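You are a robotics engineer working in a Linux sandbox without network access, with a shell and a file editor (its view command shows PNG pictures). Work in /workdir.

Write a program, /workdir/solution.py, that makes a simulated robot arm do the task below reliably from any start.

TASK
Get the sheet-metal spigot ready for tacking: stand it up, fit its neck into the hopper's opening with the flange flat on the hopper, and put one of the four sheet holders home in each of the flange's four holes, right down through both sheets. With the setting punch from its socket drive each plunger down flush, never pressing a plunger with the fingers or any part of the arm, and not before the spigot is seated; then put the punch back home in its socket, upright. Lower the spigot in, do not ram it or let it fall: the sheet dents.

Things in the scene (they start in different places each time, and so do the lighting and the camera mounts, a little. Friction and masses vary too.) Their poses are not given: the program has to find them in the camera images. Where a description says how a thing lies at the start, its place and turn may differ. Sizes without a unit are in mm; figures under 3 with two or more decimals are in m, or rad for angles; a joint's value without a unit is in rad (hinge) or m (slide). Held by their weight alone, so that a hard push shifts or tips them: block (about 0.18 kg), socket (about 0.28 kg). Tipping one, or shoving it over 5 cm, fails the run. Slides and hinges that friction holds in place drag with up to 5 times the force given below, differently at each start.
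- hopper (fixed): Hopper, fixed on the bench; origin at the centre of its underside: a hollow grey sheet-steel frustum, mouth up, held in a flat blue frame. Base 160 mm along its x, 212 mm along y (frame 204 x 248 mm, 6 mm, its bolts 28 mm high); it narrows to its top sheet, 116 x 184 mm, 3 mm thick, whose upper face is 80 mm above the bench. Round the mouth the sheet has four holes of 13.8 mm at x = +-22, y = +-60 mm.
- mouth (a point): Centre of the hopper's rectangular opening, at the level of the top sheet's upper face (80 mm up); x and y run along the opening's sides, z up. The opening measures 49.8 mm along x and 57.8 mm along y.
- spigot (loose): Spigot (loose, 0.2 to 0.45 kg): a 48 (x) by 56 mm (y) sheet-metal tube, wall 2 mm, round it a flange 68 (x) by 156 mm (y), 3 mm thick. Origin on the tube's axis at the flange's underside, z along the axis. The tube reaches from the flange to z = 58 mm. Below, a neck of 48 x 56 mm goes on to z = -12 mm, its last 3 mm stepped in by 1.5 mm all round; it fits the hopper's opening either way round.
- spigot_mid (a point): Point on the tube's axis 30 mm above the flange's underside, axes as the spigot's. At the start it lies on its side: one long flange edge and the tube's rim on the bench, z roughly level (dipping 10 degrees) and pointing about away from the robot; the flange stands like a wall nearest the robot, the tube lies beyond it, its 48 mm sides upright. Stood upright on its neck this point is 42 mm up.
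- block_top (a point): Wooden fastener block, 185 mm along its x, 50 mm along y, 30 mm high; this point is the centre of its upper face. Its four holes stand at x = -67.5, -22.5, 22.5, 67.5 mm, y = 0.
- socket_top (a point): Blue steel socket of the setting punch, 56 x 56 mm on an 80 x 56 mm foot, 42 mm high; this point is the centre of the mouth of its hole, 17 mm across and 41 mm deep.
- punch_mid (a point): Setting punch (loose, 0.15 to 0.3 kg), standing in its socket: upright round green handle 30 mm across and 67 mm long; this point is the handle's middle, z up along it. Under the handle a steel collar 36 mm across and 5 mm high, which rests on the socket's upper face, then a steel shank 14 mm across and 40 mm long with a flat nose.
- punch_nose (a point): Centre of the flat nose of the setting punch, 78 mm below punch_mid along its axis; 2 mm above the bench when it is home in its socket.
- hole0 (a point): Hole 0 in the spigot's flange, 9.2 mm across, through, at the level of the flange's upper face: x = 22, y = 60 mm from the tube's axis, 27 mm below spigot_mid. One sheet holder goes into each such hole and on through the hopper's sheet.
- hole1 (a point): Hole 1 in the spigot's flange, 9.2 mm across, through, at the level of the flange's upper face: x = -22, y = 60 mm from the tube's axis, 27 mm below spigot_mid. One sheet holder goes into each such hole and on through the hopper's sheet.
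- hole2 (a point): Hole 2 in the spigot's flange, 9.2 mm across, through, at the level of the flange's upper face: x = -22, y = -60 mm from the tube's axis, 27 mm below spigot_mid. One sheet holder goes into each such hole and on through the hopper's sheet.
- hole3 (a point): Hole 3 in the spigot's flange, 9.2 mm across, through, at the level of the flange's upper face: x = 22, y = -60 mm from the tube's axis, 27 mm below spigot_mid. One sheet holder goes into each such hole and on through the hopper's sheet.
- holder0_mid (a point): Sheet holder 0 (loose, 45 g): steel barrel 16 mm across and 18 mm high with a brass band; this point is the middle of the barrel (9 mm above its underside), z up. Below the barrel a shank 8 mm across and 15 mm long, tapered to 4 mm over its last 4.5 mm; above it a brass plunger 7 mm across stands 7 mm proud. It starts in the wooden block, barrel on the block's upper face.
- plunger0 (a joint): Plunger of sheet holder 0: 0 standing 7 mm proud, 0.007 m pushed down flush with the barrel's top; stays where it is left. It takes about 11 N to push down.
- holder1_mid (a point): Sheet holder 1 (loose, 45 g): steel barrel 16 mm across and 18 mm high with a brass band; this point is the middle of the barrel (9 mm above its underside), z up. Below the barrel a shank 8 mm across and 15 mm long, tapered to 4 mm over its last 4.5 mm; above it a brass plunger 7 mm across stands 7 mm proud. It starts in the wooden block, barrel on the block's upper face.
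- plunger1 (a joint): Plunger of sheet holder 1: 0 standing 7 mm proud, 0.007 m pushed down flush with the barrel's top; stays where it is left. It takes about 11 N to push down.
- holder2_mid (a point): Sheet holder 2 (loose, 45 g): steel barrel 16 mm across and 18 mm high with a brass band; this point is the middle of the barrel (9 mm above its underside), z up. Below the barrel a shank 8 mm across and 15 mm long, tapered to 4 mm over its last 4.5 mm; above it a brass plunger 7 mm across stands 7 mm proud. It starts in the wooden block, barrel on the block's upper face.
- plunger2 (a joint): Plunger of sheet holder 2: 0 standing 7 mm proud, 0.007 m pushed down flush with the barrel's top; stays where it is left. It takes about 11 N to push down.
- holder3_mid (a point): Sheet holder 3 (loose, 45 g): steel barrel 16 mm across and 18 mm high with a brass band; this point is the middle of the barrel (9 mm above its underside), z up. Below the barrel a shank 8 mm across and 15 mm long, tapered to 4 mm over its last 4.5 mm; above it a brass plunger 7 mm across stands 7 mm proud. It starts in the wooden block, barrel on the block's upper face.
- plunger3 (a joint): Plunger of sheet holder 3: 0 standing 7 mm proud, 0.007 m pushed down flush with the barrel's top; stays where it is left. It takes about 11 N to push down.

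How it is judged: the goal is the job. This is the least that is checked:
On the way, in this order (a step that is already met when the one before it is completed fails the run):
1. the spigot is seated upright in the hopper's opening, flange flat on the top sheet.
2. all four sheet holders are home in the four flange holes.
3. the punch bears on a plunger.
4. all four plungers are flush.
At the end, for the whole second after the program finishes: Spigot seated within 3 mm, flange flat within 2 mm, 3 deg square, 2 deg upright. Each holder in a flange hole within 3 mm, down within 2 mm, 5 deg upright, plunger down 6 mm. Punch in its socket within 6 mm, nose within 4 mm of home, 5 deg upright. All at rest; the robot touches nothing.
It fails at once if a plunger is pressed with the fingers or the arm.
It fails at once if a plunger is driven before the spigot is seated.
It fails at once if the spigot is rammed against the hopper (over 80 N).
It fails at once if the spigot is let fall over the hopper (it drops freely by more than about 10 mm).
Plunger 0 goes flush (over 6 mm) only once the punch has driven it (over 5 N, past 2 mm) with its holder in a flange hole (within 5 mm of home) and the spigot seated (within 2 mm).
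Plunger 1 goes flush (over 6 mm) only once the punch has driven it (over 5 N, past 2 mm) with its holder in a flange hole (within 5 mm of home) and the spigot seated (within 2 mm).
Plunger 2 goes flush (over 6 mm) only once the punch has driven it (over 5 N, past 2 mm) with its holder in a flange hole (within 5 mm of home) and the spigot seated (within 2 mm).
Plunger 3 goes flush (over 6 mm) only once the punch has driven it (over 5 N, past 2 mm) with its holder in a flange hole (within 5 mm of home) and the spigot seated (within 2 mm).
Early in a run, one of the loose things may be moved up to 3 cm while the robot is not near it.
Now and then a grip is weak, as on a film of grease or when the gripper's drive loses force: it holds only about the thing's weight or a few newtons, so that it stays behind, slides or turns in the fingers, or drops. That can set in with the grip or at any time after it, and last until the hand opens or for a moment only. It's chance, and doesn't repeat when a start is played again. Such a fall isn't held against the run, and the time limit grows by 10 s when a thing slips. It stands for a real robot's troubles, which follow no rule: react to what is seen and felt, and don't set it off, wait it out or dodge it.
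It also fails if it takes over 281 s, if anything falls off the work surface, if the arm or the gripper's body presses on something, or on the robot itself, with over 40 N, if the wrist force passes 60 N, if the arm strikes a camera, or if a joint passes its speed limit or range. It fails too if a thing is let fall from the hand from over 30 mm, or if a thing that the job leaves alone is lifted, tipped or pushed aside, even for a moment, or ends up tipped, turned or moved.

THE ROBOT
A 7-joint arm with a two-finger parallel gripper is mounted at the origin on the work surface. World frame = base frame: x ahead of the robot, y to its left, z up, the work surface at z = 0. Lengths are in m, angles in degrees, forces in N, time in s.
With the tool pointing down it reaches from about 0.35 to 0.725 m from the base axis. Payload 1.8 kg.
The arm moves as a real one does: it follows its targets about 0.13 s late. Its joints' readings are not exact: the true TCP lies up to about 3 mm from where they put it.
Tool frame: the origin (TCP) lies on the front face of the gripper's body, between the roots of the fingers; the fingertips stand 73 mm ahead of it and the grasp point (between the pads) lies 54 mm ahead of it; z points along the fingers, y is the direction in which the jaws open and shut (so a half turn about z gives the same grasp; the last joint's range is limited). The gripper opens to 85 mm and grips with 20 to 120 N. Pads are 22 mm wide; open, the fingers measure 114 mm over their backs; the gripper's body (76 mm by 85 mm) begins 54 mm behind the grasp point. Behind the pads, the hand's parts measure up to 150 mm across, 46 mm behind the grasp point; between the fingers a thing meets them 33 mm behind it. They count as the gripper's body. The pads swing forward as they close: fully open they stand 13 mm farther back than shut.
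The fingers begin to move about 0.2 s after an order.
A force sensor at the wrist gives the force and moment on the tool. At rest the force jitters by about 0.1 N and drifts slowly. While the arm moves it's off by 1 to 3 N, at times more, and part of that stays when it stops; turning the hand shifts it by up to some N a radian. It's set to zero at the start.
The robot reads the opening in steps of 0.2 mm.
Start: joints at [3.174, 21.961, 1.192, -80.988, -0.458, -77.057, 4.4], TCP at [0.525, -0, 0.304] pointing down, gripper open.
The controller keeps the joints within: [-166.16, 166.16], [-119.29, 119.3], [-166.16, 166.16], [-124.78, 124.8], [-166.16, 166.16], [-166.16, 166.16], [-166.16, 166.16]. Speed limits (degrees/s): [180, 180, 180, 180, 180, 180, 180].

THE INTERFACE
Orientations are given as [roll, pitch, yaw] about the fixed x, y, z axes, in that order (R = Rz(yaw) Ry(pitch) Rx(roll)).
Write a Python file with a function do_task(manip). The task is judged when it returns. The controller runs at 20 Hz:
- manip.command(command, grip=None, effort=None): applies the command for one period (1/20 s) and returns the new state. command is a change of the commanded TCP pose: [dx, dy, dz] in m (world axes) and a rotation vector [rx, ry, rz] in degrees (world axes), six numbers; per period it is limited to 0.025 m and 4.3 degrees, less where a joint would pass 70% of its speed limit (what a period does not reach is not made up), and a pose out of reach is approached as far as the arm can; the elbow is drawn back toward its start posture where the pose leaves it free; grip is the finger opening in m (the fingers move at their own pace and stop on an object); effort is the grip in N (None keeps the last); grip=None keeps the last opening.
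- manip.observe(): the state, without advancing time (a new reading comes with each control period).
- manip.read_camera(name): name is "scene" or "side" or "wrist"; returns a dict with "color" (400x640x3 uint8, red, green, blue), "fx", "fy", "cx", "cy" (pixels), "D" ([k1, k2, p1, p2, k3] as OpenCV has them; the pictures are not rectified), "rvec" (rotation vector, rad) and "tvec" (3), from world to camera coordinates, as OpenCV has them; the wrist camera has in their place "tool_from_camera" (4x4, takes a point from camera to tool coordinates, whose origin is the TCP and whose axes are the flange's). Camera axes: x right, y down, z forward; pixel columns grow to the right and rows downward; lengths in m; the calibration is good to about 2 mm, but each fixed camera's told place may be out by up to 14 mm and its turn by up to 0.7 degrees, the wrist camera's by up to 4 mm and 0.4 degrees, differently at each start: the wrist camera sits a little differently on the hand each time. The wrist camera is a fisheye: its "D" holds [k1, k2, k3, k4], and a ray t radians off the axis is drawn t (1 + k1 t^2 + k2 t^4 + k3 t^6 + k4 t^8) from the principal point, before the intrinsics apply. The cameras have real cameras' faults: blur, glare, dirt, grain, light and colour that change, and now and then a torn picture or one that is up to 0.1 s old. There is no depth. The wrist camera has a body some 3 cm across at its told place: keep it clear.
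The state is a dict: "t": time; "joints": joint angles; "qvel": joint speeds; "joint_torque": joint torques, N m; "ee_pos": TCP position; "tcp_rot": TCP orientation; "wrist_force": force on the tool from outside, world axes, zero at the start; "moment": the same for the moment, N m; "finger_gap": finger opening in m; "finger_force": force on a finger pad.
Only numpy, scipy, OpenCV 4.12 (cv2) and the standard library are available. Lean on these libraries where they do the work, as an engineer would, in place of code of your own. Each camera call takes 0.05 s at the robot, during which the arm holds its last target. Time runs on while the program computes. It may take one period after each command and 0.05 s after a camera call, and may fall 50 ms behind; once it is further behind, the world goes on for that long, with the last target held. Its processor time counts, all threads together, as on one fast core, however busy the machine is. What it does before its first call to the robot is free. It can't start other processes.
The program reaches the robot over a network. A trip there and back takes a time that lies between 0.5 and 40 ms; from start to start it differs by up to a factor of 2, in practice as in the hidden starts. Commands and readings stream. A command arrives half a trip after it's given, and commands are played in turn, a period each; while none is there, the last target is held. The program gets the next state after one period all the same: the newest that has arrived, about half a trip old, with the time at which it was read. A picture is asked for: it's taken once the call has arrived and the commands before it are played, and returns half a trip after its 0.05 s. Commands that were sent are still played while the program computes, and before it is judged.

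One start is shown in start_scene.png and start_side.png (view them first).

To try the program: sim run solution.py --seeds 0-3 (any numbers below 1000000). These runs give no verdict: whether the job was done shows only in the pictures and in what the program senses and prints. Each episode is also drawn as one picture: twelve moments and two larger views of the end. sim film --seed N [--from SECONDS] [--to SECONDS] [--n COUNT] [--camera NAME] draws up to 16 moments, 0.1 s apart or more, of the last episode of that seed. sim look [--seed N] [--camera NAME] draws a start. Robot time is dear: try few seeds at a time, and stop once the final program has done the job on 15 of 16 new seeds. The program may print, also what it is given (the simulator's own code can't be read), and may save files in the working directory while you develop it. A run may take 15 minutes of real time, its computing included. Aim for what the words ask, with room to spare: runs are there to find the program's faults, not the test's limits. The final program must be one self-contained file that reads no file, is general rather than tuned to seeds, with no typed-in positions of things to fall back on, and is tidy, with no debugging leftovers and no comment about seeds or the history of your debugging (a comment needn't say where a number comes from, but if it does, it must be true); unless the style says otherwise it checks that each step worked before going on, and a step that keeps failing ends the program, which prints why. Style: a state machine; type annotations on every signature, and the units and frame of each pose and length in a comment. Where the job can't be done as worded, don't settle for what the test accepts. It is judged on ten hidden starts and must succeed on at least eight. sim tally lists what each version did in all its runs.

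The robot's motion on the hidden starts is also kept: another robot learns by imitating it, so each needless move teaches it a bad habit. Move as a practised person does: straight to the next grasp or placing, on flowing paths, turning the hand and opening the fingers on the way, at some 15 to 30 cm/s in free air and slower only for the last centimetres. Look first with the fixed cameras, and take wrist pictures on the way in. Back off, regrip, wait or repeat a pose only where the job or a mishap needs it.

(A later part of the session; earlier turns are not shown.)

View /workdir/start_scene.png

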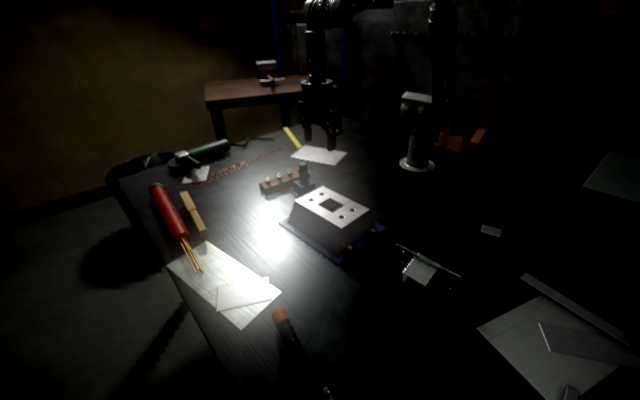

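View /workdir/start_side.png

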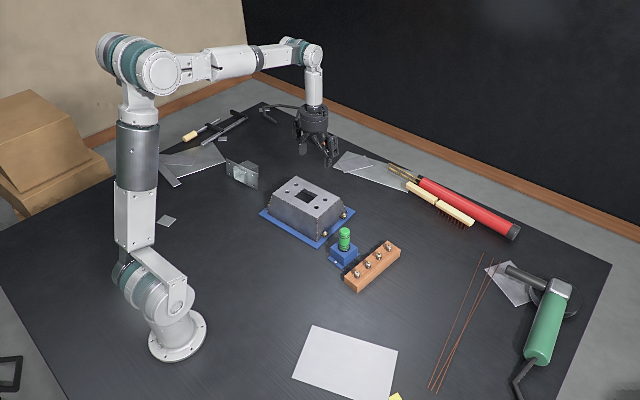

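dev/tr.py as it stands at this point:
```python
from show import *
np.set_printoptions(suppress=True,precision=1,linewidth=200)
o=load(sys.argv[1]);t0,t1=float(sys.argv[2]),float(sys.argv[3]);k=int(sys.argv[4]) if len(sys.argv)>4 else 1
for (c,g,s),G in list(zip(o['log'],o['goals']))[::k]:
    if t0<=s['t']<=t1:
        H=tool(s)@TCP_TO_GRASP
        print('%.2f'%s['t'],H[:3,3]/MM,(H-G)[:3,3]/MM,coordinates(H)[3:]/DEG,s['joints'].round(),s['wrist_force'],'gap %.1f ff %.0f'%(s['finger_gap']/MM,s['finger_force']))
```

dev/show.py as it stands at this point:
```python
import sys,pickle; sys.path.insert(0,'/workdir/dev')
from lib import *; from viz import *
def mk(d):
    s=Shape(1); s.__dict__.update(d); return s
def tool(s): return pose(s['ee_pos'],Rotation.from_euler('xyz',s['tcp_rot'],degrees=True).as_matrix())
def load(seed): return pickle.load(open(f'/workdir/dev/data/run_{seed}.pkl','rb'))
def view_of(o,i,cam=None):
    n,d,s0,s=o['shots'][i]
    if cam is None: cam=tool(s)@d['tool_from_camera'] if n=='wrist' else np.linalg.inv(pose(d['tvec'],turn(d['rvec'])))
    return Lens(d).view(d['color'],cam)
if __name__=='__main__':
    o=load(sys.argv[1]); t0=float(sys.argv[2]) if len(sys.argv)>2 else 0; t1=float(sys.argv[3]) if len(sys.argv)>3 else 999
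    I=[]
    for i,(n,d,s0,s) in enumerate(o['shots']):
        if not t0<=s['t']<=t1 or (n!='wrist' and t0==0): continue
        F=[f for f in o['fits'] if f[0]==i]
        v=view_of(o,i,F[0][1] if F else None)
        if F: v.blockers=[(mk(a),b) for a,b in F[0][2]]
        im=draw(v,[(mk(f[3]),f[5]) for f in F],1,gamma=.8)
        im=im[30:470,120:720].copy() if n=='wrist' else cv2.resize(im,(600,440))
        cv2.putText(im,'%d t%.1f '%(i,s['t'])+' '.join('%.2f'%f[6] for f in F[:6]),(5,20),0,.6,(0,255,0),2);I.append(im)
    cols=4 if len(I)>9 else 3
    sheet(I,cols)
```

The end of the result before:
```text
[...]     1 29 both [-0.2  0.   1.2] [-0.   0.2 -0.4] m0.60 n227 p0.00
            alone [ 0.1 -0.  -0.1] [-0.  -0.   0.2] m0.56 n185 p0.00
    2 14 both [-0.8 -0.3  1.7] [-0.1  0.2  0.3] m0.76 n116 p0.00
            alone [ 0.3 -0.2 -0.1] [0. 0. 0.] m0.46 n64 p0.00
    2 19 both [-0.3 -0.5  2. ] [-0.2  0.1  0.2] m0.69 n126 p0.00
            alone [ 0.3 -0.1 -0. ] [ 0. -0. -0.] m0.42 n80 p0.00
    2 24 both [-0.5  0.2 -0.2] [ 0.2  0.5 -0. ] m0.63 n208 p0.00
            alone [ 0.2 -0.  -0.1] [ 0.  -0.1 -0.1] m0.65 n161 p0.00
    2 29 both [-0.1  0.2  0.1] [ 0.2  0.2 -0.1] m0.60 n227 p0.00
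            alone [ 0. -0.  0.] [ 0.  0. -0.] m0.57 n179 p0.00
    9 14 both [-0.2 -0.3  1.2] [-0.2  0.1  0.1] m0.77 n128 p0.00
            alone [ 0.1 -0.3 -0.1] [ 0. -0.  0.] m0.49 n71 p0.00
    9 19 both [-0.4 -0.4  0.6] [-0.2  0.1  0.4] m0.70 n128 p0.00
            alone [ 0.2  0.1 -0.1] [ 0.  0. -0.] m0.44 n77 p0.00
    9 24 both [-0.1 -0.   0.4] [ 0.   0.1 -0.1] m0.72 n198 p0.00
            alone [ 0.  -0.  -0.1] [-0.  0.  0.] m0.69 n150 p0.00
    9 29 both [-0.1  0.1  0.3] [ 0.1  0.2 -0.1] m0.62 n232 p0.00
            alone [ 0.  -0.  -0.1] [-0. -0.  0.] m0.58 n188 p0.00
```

```bash
cd /workdir/dev; python3 tr.py 1 60.3 65.2 2; cat > t8.py <<'E'
from show import *
o=load(1);I=[]
F=[f for f in o['fits'] if f[0]==36][0];held=np.linalg.inv(F[2][0][1])@F[4]
for i in (36,37,38,42):
    F=[f for f in o['fits'] if f[0]==i][0];v=view_of(o,i,F[1]);v.blockers=[(mk(a),b) for a,b in F[2][:1]]
    I.append(draw(v,[(RINGS,hand_of(v)@held)],3,gamma=.4)[700:1400,1100:1600])
sheet(I,4)
E
python3 t8.py
```

View /workdir/m.png

```text
60.38 [ 598.2 -331.    88.5] [ 0.  -0.3  0.5] [-74.2  -0.4  -0.1] [-29.  49.   6. -61.  -5. -70.  51.] [-3.1 -0.1  0. ] gap 52.0 ff 0
60.48 [ 598.3 -331.1   88.3] [ 0.1 -0.5  0.3] [-74.2  -0.4  -0.1] [-29.  49.   6. -61.  -5. -70.  51.] [-3.3 -0.3  0.3] gap 48.4 ff 0
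60.58 [ 598.4 -331.1   88.2] [ 0.1 -0.4  0.2] [-74.2  -0.4  -0.1] [-29.  49.   6. -61.  -5. -70.  51.] [-3.3 -0.1  0.3] gap 33.7 ff 0
60.68 [ 598.4 -331.2   88.5] [ 0.2 -0.5  0.5] [-74.2  -0.5  -0.1] [-28.  49.   6. -61.  -5. -70.  51.] [-3.4 -0.1  0.9] gap 27.9 ff 118
60.85 [ 598.4 -331.2   88.5] [ 0.2 -0.5 -1.4] [-74.2  -0.5  -0.1] [-28.  49.   6. -61.  -5. -70.  51.] [-3.2 -0.2  2.7] gap 27.9 ff 118
60.95 [ 598.4 -331.1   88.5] [ 0.2 -0.5 -9.8] [-74.2  -0.5  -0.1] [-28.  49.   6. -61.  -5. -70.  51.] [-2.7 -0.5  2.5] gap 27.9 ff 118
61.05 [ 595.8 -329.5   89.1] [ -2.4   1.1 -23.1] [-74.5   0.1  -0.5] [-29.  49.   6. -61.  -5. -71.  51.] [-3.6 -0.5 -3.4] gap 27.7 ff 118
61.15 [ 594.4 -328.4  100. ] [ -3.9   2.3 -25.9] [-74.4   0.3  -0.8] [-28.  48.   6. -60.  -5. -73.  51.] [-3.6  0.3 -2.8] gap 27.7 ff 118
61.25 [ 597.2 -329.   116.8] [ -1.1   1.4 -20.1] [-74.3  -0.   -0.4] [-28.  47.   6. -59.  -5. -74.  51.] [-3.1 -0.  -1.7] gap 27.7 ff 118
61.35 [ 597.6 -329.2  130.5] [ -1.3  -0.4 -16.8] [-74.2  -0.2  -0.3] [-29.  47.   6. -58.  -5. -76.  51.] [-3.6 -0.4 -2.3] gap 27.7 ff 118
61.45 [ 598.4 -329.2  142. ] [ -2.1  -5.  -15.8] [-74.2  -0.3  -0.2] [-29.  46.   6. -57.  -5. -77.  51.] [-2.8 -0.4 -1.9] gap 27.7 ff 118
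61.55 [ 598.4 -328.7  153.1] [ -5.2 -13.3 -14.9] [-74.4  -0.5  -0.2] [-28.  46.   6. -56.  -5. -78.  52.] [-3.4 -1.1 -2.7] gap 27.7 ff 118
61.65 [ 600.7 -322.1  163.8] [ -7.4 -20.  -14.1] [-74.5  -0.5  -0.2] [-28.  45.   7. -55.  -5. -79.  52.] [-4.2 -1.  -1.9] gap 27.7 ff 118
61.75 [ 605.8 -308.7  173.7] [ -8.6 -24.4 -13.5] [-74.4  -0.4  -0.1] [-27.  45.   7. -55.  -5. -81.  53.] [-2.9 -1.1 -2.2] gap 27.7 ff 118
61.85 [ 611.8 -292.   183.5] [-10.1 -29.4 -12.7] [-74.3  -0.5  -0.1] [-25.  44.   7. -54.  -5. -82.  55.] [-3.3 -0.7 -1.3] gap 27.7 ff 118
61.95 [ 619.3 -271.   192.6] [-11.1 -32.8 -11.8] [-74.3  -0.4  -0. ] [-23.  44.   7. -54.  -5. -83.  57.] [-3.7 -0.2 -2.7] gap 27.7 ff 118
62.05 [ 627.6 -247.2  201.1] [-11.7 -34.7 -10.7] [-74.3  -0.4  -0. ] [-21.  43.   7. -53.  -5. -84.  59.] [-3.7 -0.7 -1.7] gap 27.7 ff 118
62.15 [ 636.5 -221.7  208.9] [-11.8 -35.2  -9.5] [-74.3  -0.4   0. ] [-19.  43.   7. -53.  -5. -85.  61.] [-3.   0.4 -2.2] gap 27.7 ff 118
62.25 [ 645.5 -195.5  215.8] [-11.9 -35.   -8.2] [-74.4  -0.4   0. ] [-17.  43.   8. -52.  -6. -86.  64.] [-4.3 -0.9 -2. ] gap 27.7 ff 118
62.35 [ 654.4 -169.2  223.6] [-12.  -34.6  -4.8] [-74.3  -0.5   0.2] [-15.  43.   8. -50.  -6. -87.  66.] [-3.3 -0.1 -2.9] gap 27.7 ff 118
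62.45 [ 663.2 -143.4  231.4] [-11.9 -33.8  -0.3] [-74.3  -0.7   0.3] [-12.  43.   8. -49.  -6. -88.  68.] [-3.4  0.5 -2.9] gap 27.7 ff 118
62.55 [ 671.8 -116.9  235.2] [-11.1 -29.9   1.7] [-74.2  -0.6   0.3] [-10.  44.   9. -47.  -6. -89.  71.] [-3.1 -0.  -1.7] gap 27.7 ff 118
62.65 [680.1 -91.4 237.8] [ -9.5 -23.5   3.7] [-74.   -0.7   0.3] [ -8.  44.   9. -45.  -7. -90.  73.] [-3.2 -0.3 -2.5] gap 27.7 ff 118
62.75 [687.3 -67.7 238.4] [ -7.3 -14.5   5.3] [-73.9  -0.4   0.5] [ -6.  45.   9. -44.  -7. -91.  74.] [-3.4  1.4 -2.5] gap 27.7 ff 118
62.85 [692.9 -55.1 237.1] [ -5.3 -12.2   6.5] [-73.9  -0.8   0.3] [ -5.  46.  10. -42.  -8. -92.  76.] [-3.2  0.7 -1.6] gap 28.2 ff 89
62.95 [697.  -45.2 233.7] [-3.5 -8.8  7.3] [-74.1  -0.9   0.2] [ -4.  47.  10. -41.  -8. -92.  77.] [-3.1  0.2  0.2] gap 28.2 ff 81
63.05 [699.9 -37.8 228.7] [-1.7 -4.7  8.9] [-74.1  -0.8   0.1] [ -3.  47.  10. -41.  -8. -92.  77.] [-2.6  0.6 -1.5] gap 27.7 ff 118
63.15 [701.8 -34.6 224.4] [-0.1 -2.3 13.2] [-74.2  -0.9   0.1] [ -3.  48.  10. -41.  -8. -91.  78.] [-3.2  0.4 -1.3] gap 27.7 ff 118
63.25 [703.7 -33.1 216.8] [ 1.8 -0.7 12.9] [-74.2  -1.    0.3] [ -3.  48.  10. -42.  -8. -90.  78.] [-2.7  0.2 -1.5] gap 27.7 ff 118
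63.48 [702.2 -33.3 202.7] [ 0.3 -1.   2.3] [-74.2  -0.9  -0.1] [ -3.  48.   9. -44.  -8. -88.  78.] [-3.4 -0.1 -2.4] gap 27.7 ff 118
63.58 [702.3 -33.6 201.4] [ 0.4 -1.3  3.2] [-74.2  -0.9  -0. ] [ -3.  48.   9. -44.  -8. -88.  78.] [-3.1 -0.2 -1.8] gap 27.7 ff 118
63.67 [702.1 -33.2 199.5] [ 0.2 -0.9  3.4] [-74.2  -0.9  -0. ] [ -3.  48.   9. -45.  -8. -88.  78.] [-3.3 -0.  -1.5] gap 27.7 ff 118
63.77 [702.1 -33.3 198. ] [ 0.2 -0.9  4.1] [-74.2  -1.   -0. ] [ -3.  48.   9. -45.  -8. -87.  78.] [-3.   0.   0.5] gap 27.7 ff 118
63.88 [702.2 -33.3 197.7] [ 0.2 -1.   6. ] [-74.2  -1.1   0. ] [ -3.  48.   9. -45.  -8. -87.  78.] [-3.6  1.1  8.9] gap 27.7 ff 119
63.98 [702.3 -33.4 196.5] [ 0.3 -1.   7. ] [-74.2  -1.1   0.1] [ -3.  48.   9. -45.  -8. -87.  78.] [-4.7  1.  10.7] gap 27.7 ff 119
64.08 [702.2 -33.3 194.7] [ 0.3 -1.   7.5] [-74.2  -1.1   0.1] [ -3.  48.   9. -46.  -8. -87.  78.] [-4.6  1.  10.7] gap 27.7 ff 119
64.17 [702.2 -33.3 192.9] [ 0.3 -1.   7.8] [-74.2  -1.1   0.1] [ -3.  48.   9. -46.  -7. -86.  78.] [-5.2  0.9 10.7] gap 27.7 ff 119
64.28 [702.1 -33.3 191.1] [ 0.2 -1.   8.2] [-74.2  -1.1   0.1] [ -3.  48.   9. -46.  -7. -86.  78.] [-5.   0.7 10.9] gap 27.7 ff 119
64.38 [702.2 -33.4 190.7] [ 0.4 -1.1 10. ] [-74.2  -1.2   0.2] [ -3.  48.   8. -46.  -7. -86.  78.] [-6.5  1.5 17.8] gap 27.7 ff 120
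64.47 [702.7 -33.7 190.5] [ 1.1 -1.4 12. ] [-74.1  -1.3   0.3] [ -3.  48.   8. -46.  -7. -86.  78.] [-7.1  2.  24.5] gap 27.7 ff 121
64.58 [703.5 -34.1 190.4] [ 2.2 -1.9 14. ] [-73.7  -1.5   0.5] [ -3.  48.   8. -47.  -7. -85.  77.] [-7.7  1.8 26.8] gap 27.7 ff 121
64.67 [705.1 -34.9 190.3] [ 4.  -2.7 15.9] [-73.5  -1.7   0.8] [ -2.  48.   8. -47.  -8. -85.  77.] [-6.2  2.1 28. ] gap 27.7 ff 121
64.78 [705.2 -35.1 190.2] [ 4.3 -3.  17.7] [-73.5  -1.8   0.9] [ -2.  48.   8. -47.  -8. -85.  77.] [-7.8  2.3 31.7] gap 27.7 ff 122
64.88 [706.1 -35.7 190.1] [ 5.5 -3.6 19.1] [-73.5  -2.    1.1] [ -2.  47.   8. -47.  -8. -84.  77.] [-6.6  2.5 33.6] gap 27.7 ff 122
64.97 [707.2 -36.5 190. ] [ 6.8 -4.6 20.5] [-73.5  -2.2   1.4] [ -2.  47.   8. -47.  -8. -84.  77.] [-5.3  3.  33.8] gap 27.7 ff 122
65.08 [710.9 -44.4 186.1] [ 10.5 -12.5  18.3] [-74.1  -3.8   1.5] [ -2.  48.   8. -48.  -9. -83.  78.] [ 6.5 -5.7  8.6] gap 27.7 ff 118
```

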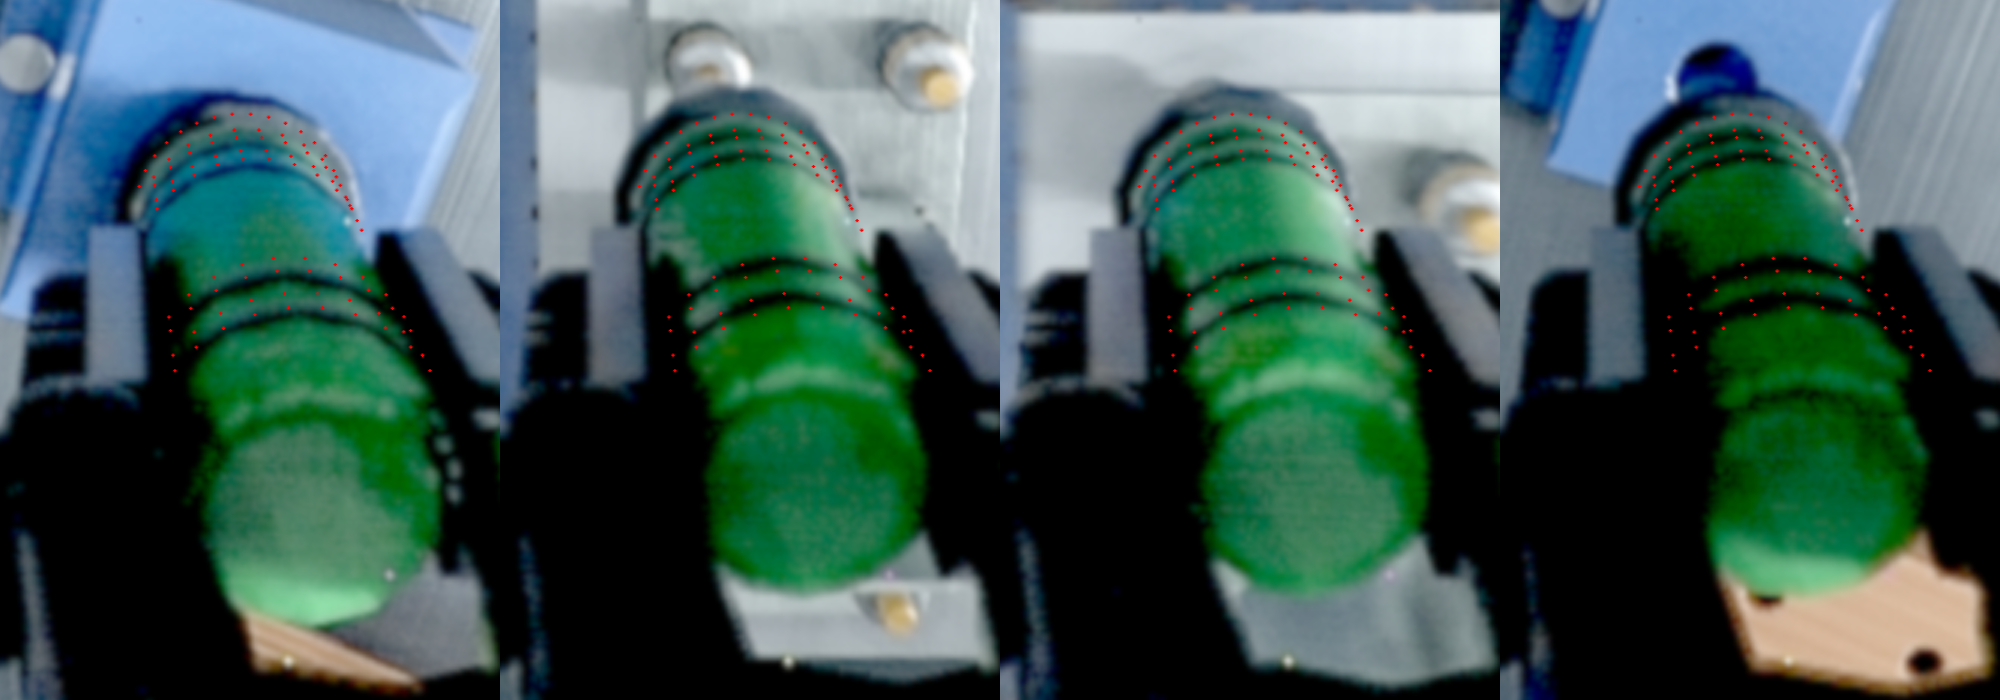

